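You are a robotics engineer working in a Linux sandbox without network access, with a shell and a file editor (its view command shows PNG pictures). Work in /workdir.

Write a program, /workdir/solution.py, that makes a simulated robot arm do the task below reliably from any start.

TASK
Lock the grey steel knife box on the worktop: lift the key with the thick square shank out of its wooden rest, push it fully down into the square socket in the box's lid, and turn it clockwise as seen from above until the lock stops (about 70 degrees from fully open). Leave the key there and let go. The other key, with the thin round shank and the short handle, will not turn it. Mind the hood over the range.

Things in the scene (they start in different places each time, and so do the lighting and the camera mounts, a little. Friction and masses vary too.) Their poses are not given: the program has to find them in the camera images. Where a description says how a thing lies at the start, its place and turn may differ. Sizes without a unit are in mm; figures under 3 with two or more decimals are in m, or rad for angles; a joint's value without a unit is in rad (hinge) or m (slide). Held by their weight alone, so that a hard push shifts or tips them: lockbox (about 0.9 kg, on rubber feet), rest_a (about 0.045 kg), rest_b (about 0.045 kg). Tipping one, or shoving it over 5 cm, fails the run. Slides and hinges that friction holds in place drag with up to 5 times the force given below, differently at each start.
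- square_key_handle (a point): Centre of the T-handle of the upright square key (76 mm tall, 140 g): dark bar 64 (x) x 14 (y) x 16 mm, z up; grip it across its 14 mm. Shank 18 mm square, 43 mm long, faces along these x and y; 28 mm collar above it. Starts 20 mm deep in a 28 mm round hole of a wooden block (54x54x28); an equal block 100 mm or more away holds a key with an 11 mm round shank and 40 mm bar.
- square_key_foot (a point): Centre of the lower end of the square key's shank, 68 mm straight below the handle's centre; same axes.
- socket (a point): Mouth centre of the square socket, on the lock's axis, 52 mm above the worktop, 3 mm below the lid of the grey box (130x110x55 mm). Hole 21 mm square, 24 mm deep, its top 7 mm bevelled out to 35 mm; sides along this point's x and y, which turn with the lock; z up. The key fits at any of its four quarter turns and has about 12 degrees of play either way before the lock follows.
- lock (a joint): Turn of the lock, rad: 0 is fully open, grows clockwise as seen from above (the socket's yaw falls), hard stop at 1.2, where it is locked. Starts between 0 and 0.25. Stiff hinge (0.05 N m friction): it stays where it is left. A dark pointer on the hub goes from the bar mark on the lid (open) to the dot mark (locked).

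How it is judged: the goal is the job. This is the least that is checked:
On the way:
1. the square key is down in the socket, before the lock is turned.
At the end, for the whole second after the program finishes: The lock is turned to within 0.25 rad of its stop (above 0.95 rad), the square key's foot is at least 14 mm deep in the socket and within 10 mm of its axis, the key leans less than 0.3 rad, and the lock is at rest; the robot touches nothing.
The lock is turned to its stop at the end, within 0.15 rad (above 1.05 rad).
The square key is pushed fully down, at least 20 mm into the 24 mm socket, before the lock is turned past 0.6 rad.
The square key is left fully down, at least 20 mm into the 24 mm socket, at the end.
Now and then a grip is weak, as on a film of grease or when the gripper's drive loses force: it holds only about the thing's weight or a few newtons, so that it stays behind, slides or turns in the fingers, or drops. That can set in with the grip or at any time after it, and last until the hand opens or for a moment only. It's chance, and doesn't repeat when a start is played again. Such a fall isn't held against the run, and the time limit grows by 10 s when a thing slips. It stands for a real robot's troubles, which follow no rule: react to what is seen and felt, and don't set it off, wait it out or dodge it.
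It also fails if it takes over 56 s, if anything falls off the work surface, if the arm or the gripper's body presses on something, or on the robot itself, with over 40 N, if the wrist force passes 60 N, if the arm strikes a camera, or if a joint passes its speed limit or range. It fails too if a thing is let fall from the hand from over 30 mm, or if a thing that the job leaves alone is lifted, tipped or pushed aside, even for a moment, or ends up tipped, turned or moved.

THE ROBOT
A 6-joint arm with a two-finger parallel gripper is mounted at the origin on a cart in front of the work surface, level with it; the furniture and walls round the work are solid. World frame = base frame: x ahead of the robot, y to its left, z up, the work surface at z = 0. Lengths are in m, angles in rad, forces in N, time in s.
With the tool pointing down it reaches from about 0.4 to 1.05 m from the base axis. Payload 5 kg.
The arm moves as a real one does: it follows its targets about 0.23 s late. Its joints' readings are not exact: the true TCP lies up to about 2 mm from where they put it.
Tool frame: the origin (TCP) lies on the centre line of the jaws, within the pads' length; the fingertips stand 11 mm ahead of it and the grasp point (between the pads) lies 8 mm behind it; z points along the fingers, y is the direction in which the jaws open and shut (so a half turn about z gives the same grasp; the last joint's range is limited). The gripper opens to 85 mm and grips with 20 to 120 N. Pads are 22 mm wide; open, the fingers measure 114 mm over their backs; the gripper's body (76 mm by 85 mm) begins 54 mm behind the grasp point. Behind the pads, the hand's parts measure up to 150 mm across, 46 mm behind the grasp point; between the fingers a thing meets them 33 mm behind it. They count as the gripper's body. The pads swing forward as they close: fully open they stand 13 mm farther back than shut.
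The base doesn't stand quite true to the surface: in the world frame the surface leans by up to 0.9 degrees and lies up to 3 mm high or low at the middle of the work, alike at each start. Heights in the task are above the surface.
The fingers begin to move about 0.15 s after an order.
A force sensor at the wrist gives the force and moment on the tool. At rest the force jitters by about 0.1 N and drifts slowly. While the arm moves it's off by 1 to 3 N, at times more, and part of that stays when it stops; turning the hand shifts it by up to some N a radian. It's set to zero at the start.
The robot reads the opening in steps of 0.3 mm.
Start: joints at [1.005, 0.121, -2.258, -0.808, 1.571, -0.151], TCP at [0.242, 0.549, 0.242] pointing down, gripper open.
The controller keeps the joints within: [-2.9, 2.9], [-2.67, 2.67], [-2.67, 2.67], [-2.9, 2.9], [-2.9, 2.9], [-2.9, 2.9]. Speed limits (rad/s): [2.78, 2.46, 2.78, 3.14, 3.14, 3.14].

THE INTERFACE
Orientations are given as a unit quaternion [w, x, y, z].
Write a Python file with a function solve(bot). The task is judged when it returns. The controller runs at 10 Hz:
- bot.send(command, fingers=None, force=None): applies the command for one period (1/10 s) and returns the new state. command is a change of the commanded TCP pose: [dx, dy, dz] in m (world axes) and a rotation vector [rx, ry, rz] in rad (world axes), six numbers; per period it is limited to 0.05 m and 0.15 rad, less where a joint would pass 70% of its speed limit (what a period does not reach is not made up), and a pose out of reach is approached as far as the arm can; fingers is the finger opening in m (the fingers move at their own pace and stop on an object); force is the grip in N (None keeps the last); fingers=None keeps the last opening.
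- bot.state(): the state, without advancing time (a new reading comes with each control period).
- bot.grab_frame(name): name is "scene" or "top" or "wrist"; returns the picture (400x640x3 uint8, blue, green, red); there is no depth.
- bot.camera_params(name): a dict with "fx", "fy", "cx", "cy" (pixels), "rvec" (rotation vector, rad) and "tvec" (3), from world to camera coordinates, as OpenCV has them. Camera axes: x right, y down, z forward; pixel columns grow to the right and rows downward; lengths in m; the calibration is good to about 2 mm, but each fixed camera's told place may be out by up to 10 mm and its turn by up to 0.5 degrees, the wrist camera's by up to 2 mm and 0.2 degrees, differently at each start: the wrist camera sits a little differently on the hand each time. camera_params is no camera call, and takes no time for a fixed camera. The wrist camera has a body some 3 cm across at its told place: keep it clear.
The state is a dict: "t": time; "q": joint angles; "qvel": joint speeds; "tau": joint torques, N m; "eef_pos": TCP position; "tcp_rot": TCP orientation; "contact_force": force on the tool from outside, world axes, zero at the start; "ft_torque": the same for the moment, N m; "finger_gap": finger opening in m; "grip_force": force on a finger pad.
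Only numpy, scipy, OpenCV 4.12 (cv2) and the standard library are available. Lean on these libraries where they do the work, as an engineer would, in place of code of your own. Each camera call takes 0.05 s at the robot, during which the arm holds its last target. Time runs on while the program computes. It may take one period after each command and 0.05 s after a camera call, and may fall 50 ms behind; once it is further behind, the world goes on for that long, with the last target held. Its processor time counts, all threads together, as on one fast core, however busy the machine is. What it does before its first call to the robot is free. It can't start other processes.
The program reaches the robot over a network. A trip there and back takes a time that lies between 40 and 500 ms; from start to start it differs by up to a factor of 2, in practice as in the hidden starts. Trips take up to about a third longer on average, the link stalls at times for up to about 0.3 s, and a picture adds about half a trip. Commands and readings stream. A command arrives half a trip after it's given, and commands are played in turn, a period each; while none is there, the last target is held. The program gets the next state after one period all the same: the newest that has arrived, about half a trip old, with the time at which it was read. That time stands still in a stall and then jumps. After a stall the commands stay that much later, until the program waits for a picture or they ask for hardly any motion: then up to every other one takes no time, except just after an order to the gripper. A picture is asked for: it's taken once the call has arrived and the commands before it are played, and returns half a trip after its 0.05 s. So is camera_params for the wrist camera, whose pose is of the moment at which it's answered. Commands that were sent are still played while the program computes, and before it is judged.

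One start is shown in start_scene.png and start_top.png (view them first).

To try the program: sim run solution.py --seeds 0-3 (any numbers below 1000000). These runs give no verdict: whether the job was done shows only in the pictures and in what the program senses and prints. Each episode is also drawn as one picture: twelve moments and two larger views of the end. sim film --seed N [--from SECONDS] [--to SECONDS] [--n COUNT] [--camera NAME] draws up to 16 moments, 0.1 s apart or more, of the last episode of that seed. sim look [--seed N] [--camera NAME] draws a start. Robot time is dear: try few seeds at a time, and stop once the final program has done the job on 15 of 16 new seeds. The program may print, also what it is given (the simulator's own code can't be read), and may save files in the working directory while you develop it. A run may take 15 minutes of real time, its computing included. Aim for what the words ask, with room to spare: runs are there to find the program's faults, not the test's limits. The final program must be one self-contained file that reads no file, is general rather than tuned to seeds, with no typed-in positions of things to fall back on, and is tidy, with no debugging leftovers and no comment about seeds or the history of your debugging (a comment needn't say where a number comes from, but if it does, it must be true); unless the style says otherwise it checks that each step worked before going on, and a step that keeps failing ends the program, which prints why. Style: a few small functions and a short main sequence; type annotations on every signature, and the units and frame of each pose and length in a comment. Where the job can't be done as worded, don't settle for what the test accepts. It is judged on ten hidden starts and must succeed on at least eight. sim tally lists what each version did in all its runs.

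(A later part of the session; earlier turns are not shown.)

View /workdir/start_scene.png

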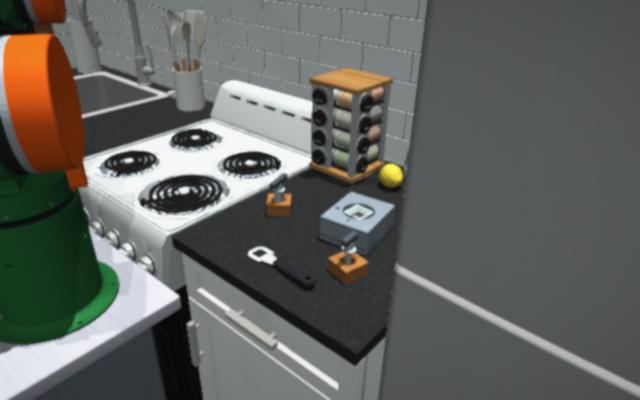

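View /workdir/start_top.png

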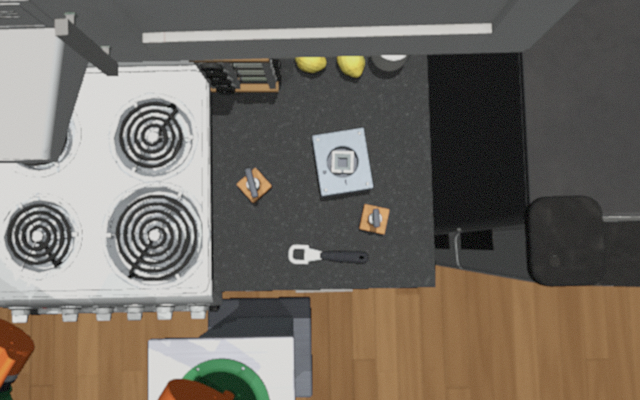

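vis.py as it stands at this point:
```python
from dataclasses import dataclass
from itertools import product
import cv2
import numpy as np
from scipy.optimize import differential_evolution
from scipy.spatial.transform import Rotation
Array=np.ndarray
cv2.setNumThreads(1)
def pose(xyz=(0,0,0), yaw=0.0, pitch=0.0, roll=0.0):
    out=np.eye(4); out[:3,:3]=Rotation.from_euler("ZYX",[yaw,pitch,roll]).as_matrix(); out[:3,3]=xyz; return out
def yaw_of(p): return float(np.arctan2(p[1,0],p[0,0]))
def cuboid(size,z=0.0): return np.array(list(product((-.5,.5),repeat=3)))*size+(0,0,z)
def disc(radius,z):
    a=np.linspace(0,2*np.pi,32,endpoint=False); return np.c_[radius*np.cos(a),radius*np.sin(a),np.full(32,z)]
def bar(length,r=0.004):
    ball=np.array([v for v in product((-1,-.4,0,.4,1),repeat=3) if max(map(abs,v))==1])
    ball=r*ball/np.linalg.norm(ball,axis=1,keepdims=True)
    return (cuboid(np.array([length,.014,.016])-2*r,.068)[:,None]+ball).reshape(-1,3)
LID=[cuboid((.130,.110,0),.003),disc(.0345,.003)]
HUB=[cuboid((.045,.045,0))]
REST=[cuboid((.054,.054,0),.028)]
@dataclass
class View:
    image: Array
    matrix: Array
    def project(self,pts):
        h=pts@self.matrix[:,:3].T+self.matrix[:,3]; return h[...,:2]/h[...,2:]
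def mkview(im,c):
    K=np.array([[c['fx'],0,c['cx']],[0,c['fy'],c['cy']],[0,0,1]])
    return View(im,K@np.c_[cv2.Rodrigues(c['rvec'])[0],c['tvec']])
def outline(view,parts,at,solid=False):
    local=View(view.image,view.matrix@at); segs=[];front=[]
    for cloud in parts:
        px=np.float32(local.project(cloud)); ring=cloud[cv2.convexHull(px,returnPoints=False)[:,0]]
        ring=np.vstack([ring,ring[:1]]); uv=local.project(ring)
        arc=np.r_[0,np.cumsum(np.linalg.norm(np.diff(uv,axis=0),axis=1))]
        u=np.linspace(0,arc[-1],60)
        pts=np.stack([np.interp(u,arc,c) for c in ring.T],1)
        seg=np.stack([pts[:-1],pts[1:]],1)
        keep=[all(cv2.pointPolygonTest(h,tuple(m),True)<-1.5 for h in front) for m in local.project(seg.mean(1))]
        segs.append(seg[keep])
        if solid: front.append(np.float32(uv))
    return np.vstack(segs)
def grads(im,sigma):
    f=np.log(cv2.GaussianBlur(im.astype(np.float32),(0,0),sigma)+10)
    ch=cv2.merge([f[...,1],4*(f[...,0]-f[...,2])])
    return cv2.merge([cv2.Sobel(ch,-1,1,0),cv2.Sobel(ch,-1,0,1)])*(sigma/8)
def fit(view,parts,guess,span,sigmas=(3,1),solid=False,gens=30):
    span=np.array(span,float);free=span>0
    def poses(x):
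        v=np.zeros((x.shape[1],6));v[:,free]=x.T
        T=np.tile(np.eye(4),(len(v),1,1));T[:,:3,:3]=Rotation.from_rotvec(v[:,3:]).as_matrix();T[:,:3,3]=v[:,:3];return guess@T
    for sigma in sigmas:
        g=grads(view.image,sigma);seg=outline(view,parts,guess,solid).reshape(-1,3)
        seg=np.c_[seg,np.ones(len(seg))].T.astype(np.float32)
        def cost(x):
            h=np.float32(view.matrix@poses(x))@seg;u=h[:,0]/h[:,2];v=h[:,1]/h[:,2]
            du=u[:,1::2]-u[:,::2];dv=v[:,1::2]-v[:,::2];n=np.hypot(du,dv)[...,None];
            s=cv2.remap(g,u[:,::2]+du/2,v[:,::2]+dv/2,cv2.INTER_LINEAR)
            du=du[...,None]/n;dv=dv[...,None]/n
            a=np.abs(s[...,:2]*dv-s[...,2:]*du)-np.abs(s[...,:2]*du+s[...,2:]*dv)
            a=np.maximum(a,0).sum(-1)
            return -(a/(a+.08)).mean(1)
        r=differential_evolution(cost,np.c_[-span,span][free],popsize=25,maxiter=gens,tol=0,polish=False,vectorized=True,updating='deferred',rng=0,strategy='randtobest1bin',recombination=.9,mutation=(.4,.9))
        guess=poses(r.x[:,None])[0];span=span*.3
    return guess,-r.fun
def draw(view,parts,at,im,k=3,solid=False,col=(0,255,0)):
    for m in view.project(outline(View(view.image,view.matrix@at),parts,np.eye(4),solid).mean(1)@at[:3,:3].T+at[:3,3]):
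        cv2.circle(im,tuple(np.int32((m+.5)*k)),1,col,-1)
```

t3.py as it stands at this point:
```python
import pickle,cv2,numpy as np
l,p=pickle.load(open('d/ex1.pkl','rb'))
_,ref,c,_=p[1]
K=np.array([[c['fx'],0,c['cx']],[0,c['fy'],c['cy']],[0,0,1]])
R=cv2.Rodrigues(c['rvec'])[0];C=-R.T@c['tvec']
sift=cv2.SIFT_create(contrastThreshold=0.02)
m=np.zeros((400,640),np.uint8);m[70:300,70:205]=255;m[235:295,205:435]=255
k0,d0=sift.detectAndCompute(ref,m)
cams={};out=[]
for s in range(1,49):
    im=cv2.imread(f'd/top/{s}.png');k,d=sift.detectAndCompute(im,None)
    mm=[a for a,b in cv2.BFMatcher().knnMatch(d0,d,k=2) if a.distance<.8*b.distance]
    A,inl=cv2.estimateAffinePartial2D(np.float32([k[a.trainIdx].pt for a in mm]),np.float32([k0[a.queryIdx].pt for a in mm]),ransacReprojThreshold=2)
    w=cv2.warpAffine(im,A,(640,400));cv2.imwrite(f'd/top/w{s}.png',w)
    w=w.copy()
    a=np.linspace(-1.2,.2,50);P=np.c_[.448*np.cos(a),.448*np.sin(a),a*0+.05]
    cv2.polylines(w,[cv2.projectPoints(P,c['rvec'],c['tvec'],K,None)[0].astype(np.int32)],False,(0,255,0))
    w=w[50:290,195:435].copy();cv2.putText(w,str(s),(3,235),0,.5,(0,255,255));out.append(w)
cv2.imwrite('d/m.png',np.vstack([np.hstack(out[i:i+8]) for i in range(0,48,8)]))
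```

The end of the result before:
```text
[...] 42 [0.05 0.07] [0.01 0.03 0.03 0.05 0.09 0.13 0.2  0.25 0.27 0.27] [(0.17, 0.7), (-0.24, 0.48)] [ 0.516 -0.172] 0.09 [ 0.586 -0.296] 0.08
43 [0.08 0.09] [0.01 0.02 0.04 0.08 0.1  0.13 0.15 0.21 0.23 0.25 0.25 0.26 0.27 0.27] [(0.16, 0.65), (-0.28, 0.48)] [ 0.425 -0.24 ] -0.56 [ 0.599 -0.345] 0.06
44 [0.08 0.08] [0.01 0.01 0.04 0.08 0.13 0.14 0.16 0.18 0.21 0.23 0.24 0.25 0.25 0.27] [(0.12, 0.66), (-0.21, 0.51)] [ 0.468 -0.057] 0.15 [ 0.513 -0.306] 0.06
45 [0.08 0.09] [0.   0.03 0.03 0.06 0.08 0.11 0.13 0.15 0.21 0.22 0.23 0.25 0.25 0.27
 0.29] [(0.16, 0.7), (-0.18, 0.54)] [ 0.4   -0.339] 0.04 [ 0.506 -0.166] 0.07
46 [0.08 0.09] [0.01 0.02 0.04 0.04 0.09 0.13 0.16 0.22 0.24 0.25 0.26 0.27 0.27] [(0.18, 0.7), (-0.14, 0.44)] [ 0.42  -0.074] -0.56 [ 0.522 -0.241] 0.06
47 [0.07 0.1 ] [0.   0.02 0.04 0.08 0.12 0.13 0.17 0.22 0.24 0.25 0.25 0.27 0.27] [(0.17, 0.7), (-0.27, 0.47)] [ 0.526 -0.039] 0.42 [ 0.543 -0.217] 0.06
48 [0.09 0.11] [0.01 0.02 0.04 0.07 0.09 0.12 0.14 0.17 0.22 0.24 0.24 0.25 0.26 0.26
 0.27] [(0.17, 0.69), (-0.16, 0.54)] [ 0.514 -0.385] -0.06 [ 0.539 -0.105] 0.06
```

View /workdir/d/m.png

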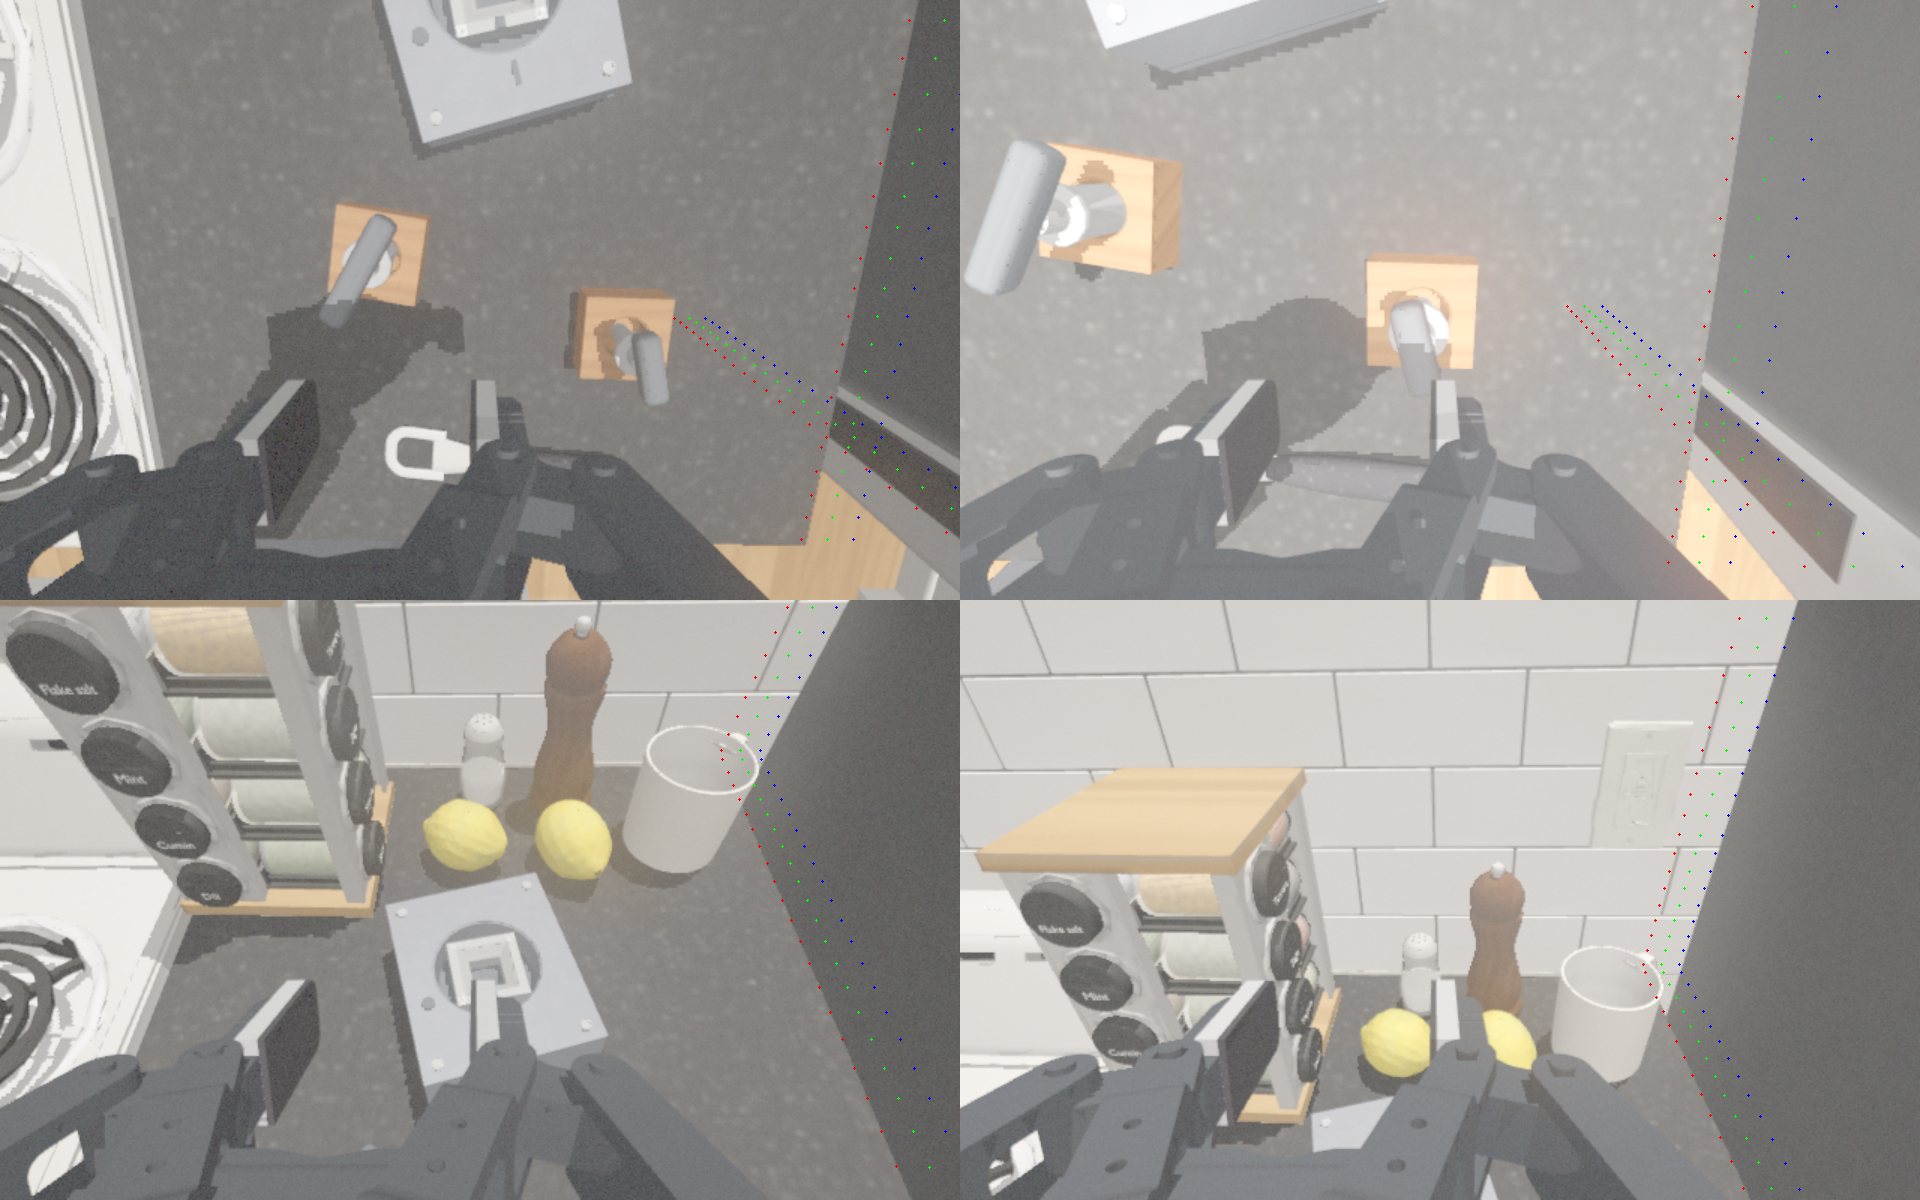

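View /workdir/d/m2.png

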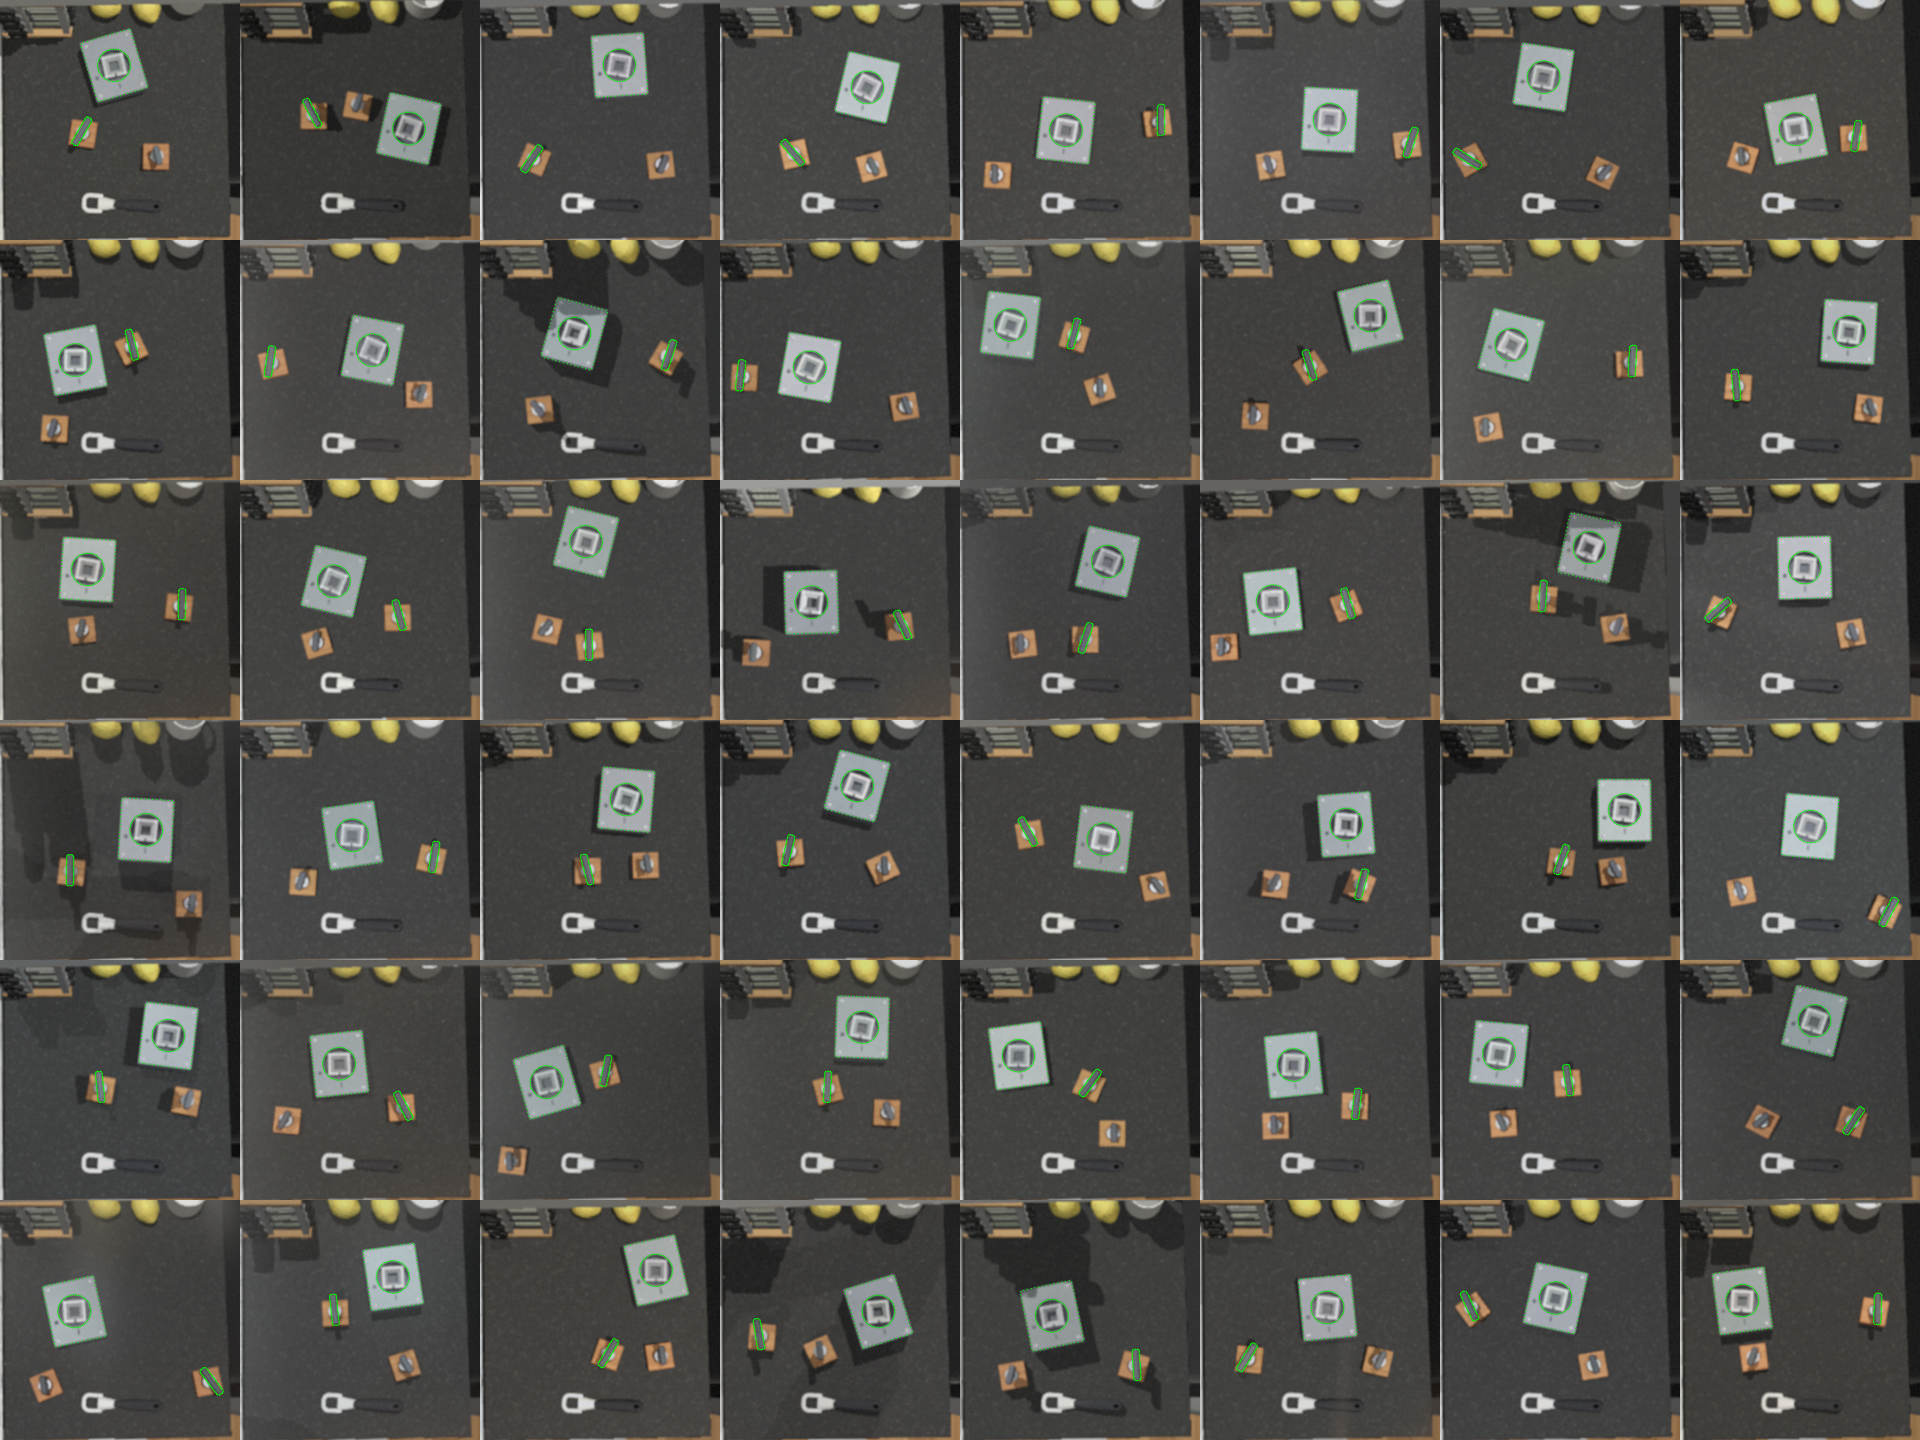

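```bash
cd /workdir; cat > solution.py <<'E'
"""Lock the knife box: carry the square key to the socket, push it down, turn it to the stop.

Units are m, rad, N and s. A pose is a 4x4 matrix in the world frame unless a comment says
otherwise. Frames:
  hand  at the TCP, z up along the wrist (the tool frame flipped about x), jaws along y
  key   at the foot of the shank, z up the shank, x along the handle
  lid   at the socket's mouth, z up, x along the box's long side
"""
from dataclasses import dataclass
from itertools import product
from typing import Any, Callable, Iterable, Optional, Sequence

import cv2
import numpy as np
from scipy.optimize import differential_evolution
from scipy.spatial.transform import Rotation

Array = np.ndarray
QUARTER = np.pi / 2
FLIP = np.diag([1.0, -1.0, -1.0, 1.0])  # between the tool frame and the hand frame

# The things: heights above the worktop and lengths in m, angles in rad.
SOCKET_Z, SOCKET_DEPTH = 0.052, 0.024
REST_Z, RESTING_FOOT_Z = 0.028, 0.008
HANDLE_Z, HANDLE_WIDTH = 0.068, 0.014  # the handle's centre above the foot; its width
LOCK_STOP, PLAY = 1.2, 0.22

# The arm's links (m), and the shoulder-to-wrist distance with the elbow folded to its limit.
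SHOULDER_Z, WRIST_OFFSET, WRIST_LINK, TOOL_LINK, FOLDED = 0.349, 0.090, 0.2575, 0.2205, 0.194
# Spheres round the camera and the two knuckles: x, y, z in the hand frame and radius, m.
HAND_SPHERES = np.array([[0.067, -0.023, 0.13, 0.02], [0, 0.05, 0.06, 0.02], [0, -0.05, 0.06, 0.02]])
# Fixtures to keep clear of (world, m): the fridge's side and the spice rack's near corner.
FRIDGE_Y, RACK_XY = -0.50, np.array([0.685, -0.145])

OPENING, CARRY_GRIP, TURN_GRIP = 0.045, 25.0, 40.0  # m, N, N
HOVER = 0.06  # m above the grasp, for looking at the key
CARRY_RISE = 0.09  # m; takes the foot above the other key
ATTEMPTS = 4
MIN_SCORE = 0.4  # outline score below which a thing counts as not seen


class StepFailed(Exception):
    """A step did not work, and may be tried again."""


class GiveUp(Exception):
    """The job cannot be finished."""


# ---------------------------------------------------------------- geometry

def pose(xyz: Sequence[float] = (0, 0, 0), yaw: float = 0.0, pitch: float = 0.0) -> Array:
    """Pose at xyz (m), turned about z by yaw and then about its own y by pitch (rad)."""
    out = np.eye(4)
    out[:3, :3] = Rotation.from_euler("ZY", [yaw, pitch]).as_matrix()
    out[:3, 3] = xyz
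    return out


def raised(at: Array, height: float) -> Array:
    """The pose moved up the world's z by height (m)."""
    return pose((0, 0, height)) @ at


def yaw_of(at: Array) -> float:
    """Heading of the pose's x axis, rad."""
    return float(np.arctan2(at[1, 0], at[0, 0]))


def wrap(angle: float, period: float) -> float:
    """The angle (rad) brought within half a period of zero."""
    return (angle + period / 2) % period - period / 2


def blend(start: Array, end: Array, share: float) -> Array:
    """Pose on the way from start to end, on an arc round the base to stay within reach."""
    a, b = complex(*start[:2, 3]), complex(*end[:2, 3])
    xy = a * (b / a) ** share
    turn = Rotation.from_matrix(end[:3, :3] @ start[:3, :3].T) ** share
    out = pose((xy.real, xy.imag, start[2, 3] + share * (end[2, 3] - start[2, 3])))
    out[:3, :3] = turn.as_matrix() @ start[:3, :3]
    return out


def clearance(hand: Array) -> float:
    """Least room (m) that a hand pose leaves to the elbow's limit, the fridge and the rack."""
    flange = hand[:3, 3] + TOOL_LINK * hand[:3, 2]
    swing = np.arctan2(flange[1], flange[0]) - np.arcsin(WRIST_OFFSET / np.hypot(*flange[:2]))
    left = np.array([-np.sin(swing), np.cos(swing), 0])
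    link = np.cross(left, hand[:3, 2])
    wrist = flange - WRIST_LINK * link / np.linalg.norm(link) - WRIST_OFFSET * left
    elbow = np.linalg.norm(wrist - (0, 0, SHOULDER_Z)) - FOLDED
    xy = HAND_SPHERES[:, :3] @ hand[:2, :3].T + hand[:2, 3]
    room = np.minimum(xy[:, 1] - FRIDGE_Y, (RACK_XY - xy).max(axis=1)) - HAND_SPHERES[:, 3]
    return float(min(elbow, room.min()))


def first_clear(paths: Iterable[list[Array]], wanted: float) -> Array:
    """Start of the first path of hand poses with the wanted room (m), else of the roomiest."""
    return max(paths, key=lambda path: min(wanted, *map(clearance, path)))[0]


def grasp_pose(key: Array, tilt: float = 0.0) -> Array:
    """Hand pose on the key's handle, tilted (rad) about the jaw axis, fingertips off the collar."""
    return key @ pose((0, 0, HANDLE_Z + 0.004), pitch=tilt) @ pose((0, 0, -0.008))


def turned(hand: Array, centre: Array, angle: float) -> Array:
    """The hand pose turned by angle (rad) about the vertical through centre (world, m)."""
    return pose(centre, angle) @ pose(-centre) @ hand


def sweep(hand: Array, centre: Array, angle: float) -> list[Array]:
    """Hand poses along a clockwise turn by angle (rad) about the vertical through centre."""
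    return [turned(hand, centre, -part) for part in np.linspace(0, angle, 8)]


# ---------------------------------------------------------------- vision

def cuboid(size: Sequence[float], z: float) -> Array:
    """Corners (m) of a cuboid centred at height z on its frame's axis."""
    return np.array(list(product((-0.5, 0.5), repeat=3))) * size + (0, 0, z)


def disc(radius: float, z: float) -> Array:
    """Rim points (m) of a level disc at height z on its frame's axis."""
    angle = np.linspace(0, 2 * np.pi, 32, endpoint=False)
    return np.c_[radius * np.cos(angle), radius * np.sin(angle), np.full(32, z)]


def handle(length: float, rounding: float = 0.0055) -> Array:
    """Surface points (key frame, m) of a handle bar with rounded edges."""
    ball = np.array([p for p in product((-1, -0.4, 0, 0.4, 1), repeat=3) if max(map(abs, p)) == 1])
    ball *= rounding / np.linalg.norm(ball, axis=1, keepdims=True)
    core = cuboid(np.array([length, HANDLE_WIDTH, 0.016]) - 2 * rounding, HANDLE_Z)
    return (core[:, None] + ball).reshape(-1, 3)


# Models: convex parts in the thing's own frame (m); a part hides those listed after it.
LID = [disc(0.0345, 0.003), cuboid((0.130, 0.110, 0), 0.003)]
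HUB = [cuboid((0.045, 0.045, 0), 0)]
LONG_BAR, SHORT_BAR = [handle(0.064)], [handle(0.040)]
KEY = LONG_BAR + [np.vstack([disc(0.014, 0.043), disc(0.014, 0.047)])]
HELD_KEY = KEY + [cuboid((0.018, 0.018, 0.043), 0.0215)]


@dataclass
class View:
    image: Array
    matrix: Array  # 3x4, from world points (m) to pixels

    def project(self, points: Array, at: Array) -> Array:
        """Pixels of points (m) given in the frame at."""
        matrix = self.matrix @ at
        rays = points @ matrix[:, :3].T + matrix[:, 3]
        return np.float32(rays[..., :2] / rays[..., 2:])


def projection(camera: dict[str, Any]) -> Array:
    """3x4 matrix from world points (m) to the camera's pixels."""
    lens = np.array([[camera["fx"], 0, camera["cx"]], [0, camera["fy"], camera["cy"]], [0, 0, 1]])
    return lens @ np.c_[Rotation.from_rotvec(camera["rvec"]).as_matrix(), camera["tvec"]]


def outline(view: View, model: list[Array], at: Array) -> Array:
    """Visible outline of the model at a pose: Nx2x3 short segments in the model's frame, m."""
    segments, in_front = [], []
    for part in model:
        corners = cv2.convexHull(view.project(part, at), returnPoints=False)[:, 0]
        ring = part[np.r_[corners, corners[0]]]
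        pixels = view.project(ring, at)
        arc = np.r_[0, np.cumsum(np.linalg.norm(np.diff(pixels, axis=0), axis=1))]
        points = np.transpose([np.interp(np.linspace(0, arc[-1], 80), arc, c) for c in ring.T])
        for ends, pixel in zip(zip(points, points[1:]), view.project(points, at)):
            hidden = any(cv2.pointPolygonTest(hull, pixel, True) > -2 for hull in in_front)
            if not hidden and pixel[1] < len(view.image) - 3:
                segments.append(ends)
        in_front.append(pixels)
    return np.array(segments)


def gradients(image: Array, blur: float) -> Array:
    """x and y gradients of log brightness and of the blue/red ratio, which shadows don't change."""
    log = np.log(cv2.GaussianBlur(np.float32(image), (0, 0), blur) + 10)
    both = cv2.merge([log[..., 1], 4 * (log[..., 0] - log[..., 2])])
    return cv2.merge([cv2.Sobel(both, -1, 1, 0), cv2.Sobel(both, -1, 0, 1)]) * (blur / 8)


def edge_scores(field: Array, matrices: Array, segments: Array) -> Array:
    """How well the segments lie along edges of the gradient field (0 to 1), for each 3x4 matrix."""
    points = np.c_[segments.reshape(-1, 3), np.ones(2 * len(segments))]
    rays = np.float32(matrices) @ np.float32(points.T)
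    pixels = (rays[:, :2] / rays[:, 2:]).transpose(0, 2, 1)
    step = pixels[:, 1::2] - pixels[:, ::2]
    found = cv2.remap(field, np.ascontiguousarray(pixels[:, ::2] + step / 2), None, cv2.INTER_LINEAR)
    du, dv, gx, gy = step[..., :1], step[..., 1:], found[..., :2], found[..., 2:]
    across = (np.abs(gx * dv - gy * du) - np.abs(gx * du + gy * dv)) / np.hypot(du, dv)
    strength = np.maximum(across, 0).sum(axis=2)
    return (strength / (strength + 0.08)).mean(axis=1)


def fit(view: View, model: list[Array], guess: Array, span: Sequence[float],
        blurs: Sequence[float] = (2.5, 1.0)) -> tuple[Array, float]:
    """Best pose of the model and its score, coarse to fine over the blurs (pixels).

    span bounds the search round the guess, in its frame: x, y, z (m) and turns about them (rad).
    """
    bounds = np.array(span, float)
    free = bounds > 0

    def poses(values: Array) -> Array:
        change = np.zeros((values.shape[1], 6))
        change[:, free] = values.T
        out = np.tile(np.eye(4), (len(change), 1, 1))
        out[:, :3, :3], out[:, :3, 3] = Rotation.from_rotvec(change[:, 3:]).as_matrix(), change[:, :3]
        return guess @ out

    for blur in blurs:
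        field, segments = gradients(view.image, blur), outline(view, model, guess)
        best = differential_evolution(
            lambda values: -edge_scores(field, view.matrix @ poses(values), segments),
            np.c_[-bounds, bounds][free], "randtobest1bin", maxiter=25, popsize=20, tol=0, rng=0,
            recombination=0.9, polish=False, vectorized=True, updating="deferred")
        guess, bounds = poses(best.x[:, None])[0], 0.4 * bounds
    return guess, -best.fun


def rectangles(view: View, masks: list[Array], size: tuple[float, float], z: float) -> list[Array]:
    """Poses of the blobs ahead of the robot that measure size (m) at height z, best first."""
    to_plane = np.linalg.inv((view.matrix @ pose((0, 0, z)))[:, [0, 1, 3]])
    found = []
    for mask in masks:
        for contour in cv2.findContours(mask, cv2.RETR_LIST, cv2.CHAIN_APPROX_SIMPLE)[0]:
            (x, y), sides, degrees = cv2.minAreaRect(cv2.perspectiveTransform(np.float32(contour), to_plane))
            error = np.abs(np.sort(sides)[::-1] / size - 1).max()
            if error < 0.25 and 0.3 < x < 0.75 and abs(y) < -FRIDGE_Y:
                yaw = np.radians(degrees) + QUARTER * (sides[1] > sides[0])
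                found.append((error, pose((x, y, z), wrap(yaw, np.pi))))
    return [at for _, at in sorted(found, key=lambda item: item[0])]


def survey(view: View) -> tuple[Array, Array]:
    """Rough poses of the lid and of the square key, from the overhead picture."""
    hsv = cv2.cvtColor(view.image, cv2.COLOR_BGR2HSV)
    grey = [cv2.inRange(hsv, (0, 0, level), (180, 70, 255)) for level in (80, 110, 140)]
    wood = cv2.morphologyEx(cv2.inRange(hsv, (5, 90, 50), (20, 255, 255)), cv2.MORPH_CLOSE, np.ones((9, 9)))
    lids = [fit(view, LID, at, (0.004, 0.004, 0, 0, 0, 0.1), (1.0,))
            for at in rectangles(view, grey, (0.130, 0.110), SOCKET_Z)[:3]]
    keys = []
    for rest in rectangles(view, [wood], (0.054, 0.054), REST_Z):
        guess = pose((*rest[:2, 3], RESTING_FOOT_Z))
        key, as_long = fit(view, LONG_BAR, guess, (0.003, 0.003, 0, 0, 0, 1.7), (0.8,))
        _, as_short = fit(view, SHORT_BAR, key, (0.002, 0.002, 0, 0, 0, 0.2), (0.8,))
        if as_long > max(as_short, MIN_SCORE):
            keys.append((key, as_long))
    if not lids or not keys:
        raise GiveUp("the box or the square key is not in the overhead picture")
    return max(lids, key=lambda item: item[1])[0], max(keys, key=lambda item: item[1])[0]


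@dataclass
class Box:
    lid: Array  # pose of the lid
    lock: float  # rad from fully open

    @property
    def mouth(self) -> Array:
        """Centre of the socket's mouth (world, m)."""
        return self.lid[:3, 3]

    def depth(self, key: Array) -> float:
        """How far (m) the key's foot is below the mouth."""
        return float(self.mouth[2] - key[2, 3])

    def holds(self, key: Array) -> bool:
        """Whether the key stands in the socket, below the bevel."""
        return bool(np.hypot(*(key[:2, 3] - self.mouth[:2])) < 0.008 and self.depth(key) > 0.014)

    def turn_left(self, key: Array) -> float:
        """Clockwise turn (rad) that takes this key in the socket to the lock's stop."""
        slack = wrap(yaw_of(key) - yaw_of(self.lid) + self.lock, QUARTER)
        return LOCK_STOP - self.lock + PLAY + slack


def see_box(view: View, guess: Array) -> Box:
    """The box in a wrist picture, near the guessed pose of its lid."""
    lid, lid_score = fit(view, LID, guess, (0.025, 0.025, 0.01, 0, 0, 0.15), (5.0, 2.5, 1.0))
    halfway = lid @ pose(yaw=-LOCK_STOP / 2)
    hub, hub_score = fit(view, HUB, halfway, (0.001, 0.001, 0, 0, 0, 0.75), (1.5, 1.0))
    if min(lid_score, hub_score) < 0.6 * MIN_SCORE:
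        raise GiveUp("the socket is not to be seen from the wrist")
    return Box(lid, LOCK_STOP / 2 + wrap(yaw_of(halfway) - yaw_of(hub), QUARTER))


def see_key(view: View, guess: Array, shift: float, turn: float) -> Optional[Array]:
    """Pose of the upright square key within shift (m) and turn (rad) of the guess, if it is there."""
    key, score = fit(view, KEY, guess, (shift, shift, 0.008, 0, 0, turn), (4.0, 2.0, 1.0))
    return key if score > MIN_SCORE else None


def see_hold(view: View, hand: Array, hold: Array, span: Sequence[float]) -> Array:
    """Pose of the held key in the hand frame, from the part of it that shows beyond the fingers."""
    finger_row = int(view.project(np.array([0.011, 0, -0.011]), hand)[1])
    key, _ = fit(View(view.image[:finger_row], view.matrix), HELD_KEY, hand @ hold, span, (2.0, 1.0))
    return np.linalg.inv(hand) @ key


# ---------------------------------------------------------------- the arm

class Arm:
    """The robot, with its newest state and the hand pose last commanded."""

    def __init__(self, bot: Any) -> None:
        self.bot, self.state = bot, bot.state()
        self.goal = self.hand
        self.camera = projection(bot.camera_params("wrist")) @ self.hand  # hand frame to pixels

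    @property
    def hand(self) -> Array:
        """Measured hand pose."""
        tool = pose(self.state["eef_pos"])
        tool[:3, :3] = Rotation.from_quat(self.state["tcp_rot"], scalar_first=True).as_matrix()
        return tool @ FLIP

    @property
    def force(self) -> Array:
        """Force on the hand (world, N)."""
        return np.array(self.state["contact_force"])

    def step(self, goal: Array, **grip: float) -> None:
        """Command a hand pose for one period."""
        turn = Rotation.from_matrix(goal[:3, :3] @ self.goal[:3, :3].T).as_rotvec()
        self.state = self.bot.send(np.r_[goal[:3, 3] - self.goal[:3, 3], turn], **grip)
        self.goal = goal

    def move(self, goal: Array, speed: float = 0.3, rate: float = 1.0,
             check: Callable[[], None] = lambda: None) -> None:
        """Move smoothly at up to speed (m/s) and rate (rad/s), calling check each period."""
        start = self.goal
        angle = Rotation.from_matrix(goal[:3, :3] @ start[:3, :3].T).magnitude()
        seconds = 1.5 * max(np.linalg.norm(goal[:3, 3] - start[:3, 3]) / speed, angle / rate)
        for share in np.linspace(0, 1, int(10 * seconds) + 4)[1:]:
            self.step(blend(start, goal, share * share * (3 - 2 * share)))
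            check()

    def settle(self) -> None:
        """Wait until the readings show the arm at rest, having caught up with the commands."""
        since = self.state["t"]
        for _ in range(25):
            self.step(self.goal)
            if self.state["t"] > since + 0.35 and np.abs(self.state["qvel"]).max() < 0.012:
                return

    def look(self) -> View:
        """Wrist picture from rest, with the hand free; the goal is reset to where the hand is."""
        self.settle()
        image = self.bot.grab_frame("wrist")
        self.step(self.goal)
        self.goal = self.hand
        return View(image, self.camera @ np.linalg.inv(self.hand))

    def set_fingers(self, opening: float, force: float) -> None:
        """Order an opening (m) and a grip (N), and wait until the fingers have stopped."""
        since, gaps = self.state["t"], {}
        for _ in range(25):
            self.step(self.goal, fingers=opening, force=force)
            gaps[self.state["t"]] = self.state["finger_gap"]
            if self.state["t"] > since + 0.6 and np.ptp(list(gaps.values())[-3:]) < 0.0005:
                return

    def check_grip(self) -> None:
        """Fail unless the fingers are shut on the handle."""
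        gap = self.state["finger_gap"]
        if abs(gap - HANDLE_WIDTH) > 0.004:
            raise StepFailed(f"the handle is not held (finger gap {gap * 1000:.1f} mm)")

    def twist(self, centre: Array) -> float:
        """Moment on the hand (N m) about the vertical through centre (world, m)."""
        sensor = (self.hand @ (0, 0, 0.15, 1))[:3]
        return float(self.state["ft_torque"][2] + np.cross(sensor - centre, self.force)[2])


# ---------------------------------------------------------------- the steps

def inspect_box(arm: Arm, lid: Array) -> tuple[Box, View]:
    """Look down on the box from near the guessed pose of its lid."""
    spots = ([pose(lid[:3, 3] + (-back, 0, 0.115))] for back in (0.03, 0.015, 0.0))
    arm.move(first_clear(spots, 0.01))
    view = arm.look()
    return see_box(view, lid), view


def plan_grasp(key: Array, turn: float = 0.0) -> Array:
    """Hand pose on the key that leaves room to lift it and to turn it (rad), tilted if need be."""
    yaw = wrap(yaw_of(key) + 0.5, np.pi) - 0.5
    hands = (grasp_pose(pose(key[:3, 3], yaw), tilt) for tilt in sorted(np.arange(-4, 9) * 0.05, key=abs))
    return first_clear((sweep(hand, key[:3, 3], turn) + [raised(hand, HOVER)] for hand in hands), 0.01)


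def find_key(arm: Arm, places: list[Array]) -> Array:
    """Look closely at each pose where the key may stand, and return its pose."""
    for guess in places:
        arm.move(raised(plan_grasp(guess), HOVER))
        key = see_key(arm.look(), guess, 0.025, 0.5)
        if key is not None:
            return key
    raise GiveUp("the square key stands neither in its rest nor in the socket")


def grasp(arm: Arm, key: Array, turn: float) -> Array:
    """Grip the handle with room to turn it (rad); returns the key's pose in the hand frame."""
    hand = plan_grasp(key, turn)
    arm.move(raised(hand, 0.04))
    arm.move(hand, speed=0.08)
    arm.settle()
    arm.set_fingers(0.0, CARRY_GRIP)
    arm.check_grip()
    return np.linalg.inv(arm.hand) @ pose(key[:3, 3], yaw_of(arm.hand))


def carry(arm: Arm, box: Box, hold: Array) -> Array:
    """Lift the key and stand it in the socket's mouth; returns its pose in the hand frame."""
    hold = see_hold(arm.look(), arm.hand, hold, (0.004, 0.004, 0, 0, 0, 0))
    yaw = yaw_of(box.lid) - box.lock
    hands = [pose(box.mouth, yaw + n * QUARTER) @ np.linalg.inv(hold) for n in (0, 1, -1)]
    hand = first_clear((sweep(h, box.mouth, LOCK_STOP + PLAY) for h in hands), 0.02)
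    arm.move(raised(arm.goal, CARRY_RISE), speed=0.15, check=arm.check_grip)
    arm.move(raised(hand, arm.goal[2, 3] - hand[2, 3]), check=arm.check_grip)
    arm.move(raised(hand, 0.022), speed=0.1, check=arm.check_grip)
    view = arm.look()
    arm.check_grip()
    hold = see_hold(view, arm.hand, hold @ pose((0, 0, -0.008)), (0.004, 0, 0.013, 0, 0.1, 0))
    box.lid, _ = fit(view, LID, box.lid, (0.005, 0.005, 0, 0, 0, 0.02), (1.5, 1.0))
    arm.move(pose(box.mouth - (arm.hand @ hold)[:3, 3]) @ arm.hand, speed=0.06)
    return hold


def push_down(arm: Arm, box: Box, hold: Array, free_force: Array) -> None:
    """Feel the key down to the socket's floor; free_force (world, N) is the reading off contact."""
    for _ in range(100):
        arm.check_grip()
        force, depth = arm.force - free_force, box.depth(arm.hand @ hold)
        pressing = force[2] > 5.0
        if pressing and depth > SOCKET_DEPTH - 0.006:
            arm.step(raised(arm.goal, arm.hand[2, 3] - 0.0003 - arm.goal[2, 3]))
            return
        if depth > SOCKET_DEPTH + 0.006:
            raise StepFailed("the key slides in the fingers when pushed")
        # Give way to side forces. The goal leads the hand by so little that no delay makes it hit hard.
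        aside = 3e-5 * (force[:2] - np.clip(force[:2], -2.0, 2.0))
        lead = arm.hand[2, 3] - arm.goal[2, 3]
        down = np.clip((0.0012 if pressing else 0.003) - lead, -0.001, 0.001)
        arm.step(pose((*aside, -down)) @ arm.goal)
    raise StepFailed("the key does not go down into the socket")


def turn_to_stop(arm: Arm, box: Box, hold: Array) -> None:
    """Turn the key briskly to just short of the stop, creep until it is felt, and ease off."""
    key, creep = arm.hand @ hold, 0.1
    centre = key[:3, 3]
    idle = arm.twist(centre)
    arm.step(arm.goal, force=TURN_GRIP)

    def check() -> None:
        arm.check_grip()
        if arm.twist(centre) - idle > 0.8:
            raise StepFailed("the lock jams")

    brisk = max(box.turn_left(key) - creep, 0.0)
    start = arm.goal
    for share in np.linspace(0, 1, int(20 * brisk) + 4)[1:]:
        arm.step(turned(start, centre, -brisk * share * share * (3 - 2 * share)))
        check()
    running = arm.twist(centre)
    for _ in range(25):
        arm.step(turned(arm.goal, centre, -creep / 10))
        check()
        if arm.twist(centre) > max(running + 0.15, idle + 0.3):
            break
    arm.move(turned(arm.goal, centre, PLAY / 2))


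def let_go(arm: Arm) -> None:
    """Open the fingers and rise clear of the key."""
    arm.settle()
    arm.set_fingers(OPENING, CARRY_GRIP)
    arm.move(raised(arm.goal, max(0.15 - arm.goal[2, 3], 0.0)), speed=0.15)


def lock_box(arm: Arm) -> None:
    lid, key = survey(View(arm.bot.grab_frame("top"), projection(arm.bot.camera_params("top"))))
    arm.step(arm.goal, fingers=OPENING)
    arm.move(pose((0.5, 0.0, 0.17)), speed=0.5)  # low and near the base, clear of the hood
    box, _ = inspect_box(arm, lid)
    rest = key = pose(box.mouth - lid[:3, 3]) @ key  # less the overhead camera's error at the box
    for _ in range(ATTEMPTS):
        key = find_key(arm, [key])
        seated = box.holds(key)
        try:
            free_force = arm.force
            hold = grasp(arm, key, box.turn_left(key) if seated else 0.0)
            if not seated:
                hold = carry(arm, box, hold)
                free_force = arm.force
            push_down(arm, box, hold, free_force)
            turn_to_stop(arm, box, hold)
        except StepFailed as why:
            print(f"{arm.state['t']:.1f} s: {why}")
        let_go(arm)
        box, view = inspect_box(arm, box.lid)
        key = see_key(view, pose(box.mouth - (0, 0, SOCKET_DEPTH)), 0.004, 1.7)
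        if key is None or not box.holds(key):
            key = rest
        elif box.lock > LOCK_STOP - 0.05:
            print(f"locked: {box.lock:.2f} rad, key {box.depth(key) * 1000:.0f} mm deep")
            return
    raise GiveUp(f"the box is not locked after {ATTEMPTS} attempts")


def solve(bot: Any) -> None:
    cv2.setNumThreads(1)
    try:
        lock_box(Arm(bot))
    except GiveUp as why:
        print(f"stopped: {why}")
E
cat > t9.py <<'E'
import solution as S, numpy as np, cv2, pickle, time
from solution import *
np.set_printoptions(suppress=True,precision=4,linewidth=150)
l,p=pickle.load(open('d/ex1.pkl','rb'));l2,p2=pickle.load(open('d/ex2.pkl','rb'))
c=p[1][2]
for s in range(1,49):
    t=time.process_time();lid,key=survey(View(cv2.imread(f'd/top/w{s}.png'),projection(c)));t=time.process_time()-t
    off=pose((.006,-.011,-.003));lid=off@lid;key=off@key
    h=plan_grasp(key);hold=np.linalg.inv(h)@pose(key[:3,3],yaw_of(h))
    cl=[min(map(clearance,sweep(pose(lid[:3,3],yaw_of(lid)-.1+n*QUARTER)@np.linalg.inv(hold),lid[:3,3],1.42))) for n in(0,1,-1)]
    print(s,round(t,2),key[:2,3],round(yaw_of(key),2),'tilt',round(np.arccos(min(1,h[2,2])),2),np.array([clearance(raised(h,z)) for z in(0,.03,.06,.09)]),np.array(cl))
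d={x[0]:View(x[1],projection(x[2])) for x in p2}
def hand(s):
    a=Arm.__new__(Arm);a.state=s;return a.hand
H={x[0]:hand(x[3]) for x in p2}
of=S.fit
def f(*a,**k):
    t=time.process_time();r=of(*a,**k);print('   score',round(r[1],2),round(time.process_time()-t,2));return r
S.fit=f
k=see_key(d['hover'],pose((.47,-.147,.008),-.4),.025,.5);print(k[:3,3],yaw_of(k))
hold=np.linalg.inv(H['grip'])@pose(k[:3,3],yaw_of(H['grip']));print(hold[:3,3])
hold=see_hold(d['grip'],H['grip'],hold,(.004,.004,0,0,0,0));print(hold[:3,3])
for n in('lift','over','down','turned'):
    h=see_hold(d[n],H[n],hold@pose((0,0,-.008)),(.004,0,.013,0,.1,0));print(n,h[:3,3],h[0,2])
b=see_box(d['end2'],pose((.6127,-.214,.052),.27));print(b.mouth,b.lock,yaw_of(b.lid))
print(f(d['over'],LID,b.lid,(.005,.005,0,0,0,.02),(1.5,1))[0][:3,3])
k=see_key(d['end2'],pose(b.mouth-(0,0,.024)),.004,1.7);print(k[:3,3],yaw_of(k),b.depth(k))
print('empty');print(see_key(d['over'],pose((.55,-.3,.004)),.025,.5))
d={x[0]:View(x[1],projection(x[2])) for x in p}
print(see_key(d['box'],pose(b.mouth-(0,0,.024)),.004,1.7));print(see_key(d['other'],pose((.424,-.313,.004),.2),.025,.5))
E
OMP_NUM_THREADS=1 python t9.py
```

```text
Traceback (most recent call last):
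TypeError: fit.<locals>.<lambda>() takes 1 positional argument but 15 were given

The above exception was the direct cause of the following exception:

Traceback (most recent call last):
TypeError: The map-like callable must be of the form f(func, iterable)

The above exception was the direct cause of the following exception:

Traceback (most recent call last):
  File "/workdir/t9.py", line 7, in <module>
    t=time.process_time();lid,key=survey(View(cv2.imread(f'd/top/w{s}.png'),projection(c)));t=time.process_time()-t
                                  ~~~~~~^^^^^^^^^^^^^^^^^^^^^^^^^^^^^^^^^^^^^^^^^^^^^^^^^^^
  File "/workdir/solution.py", line 247, in survey
    lids = [fit(view, LID, at, (0.004, 0.004, 0, 0, 0, 0.1), (1.0,))
            ~~~^^^^^^^^^^^^^^^^^^^^^^^^^^^^^^^^^^^^^^^^^^^^^^^^^^^^^
  File "/workdir/solution.py", line 220, in fit
    best = differential_evolution(
RuntimeError: The map-like callable must be of the form f(func, iterable), returning a sequence of numbers the same length as 'iterable'
```

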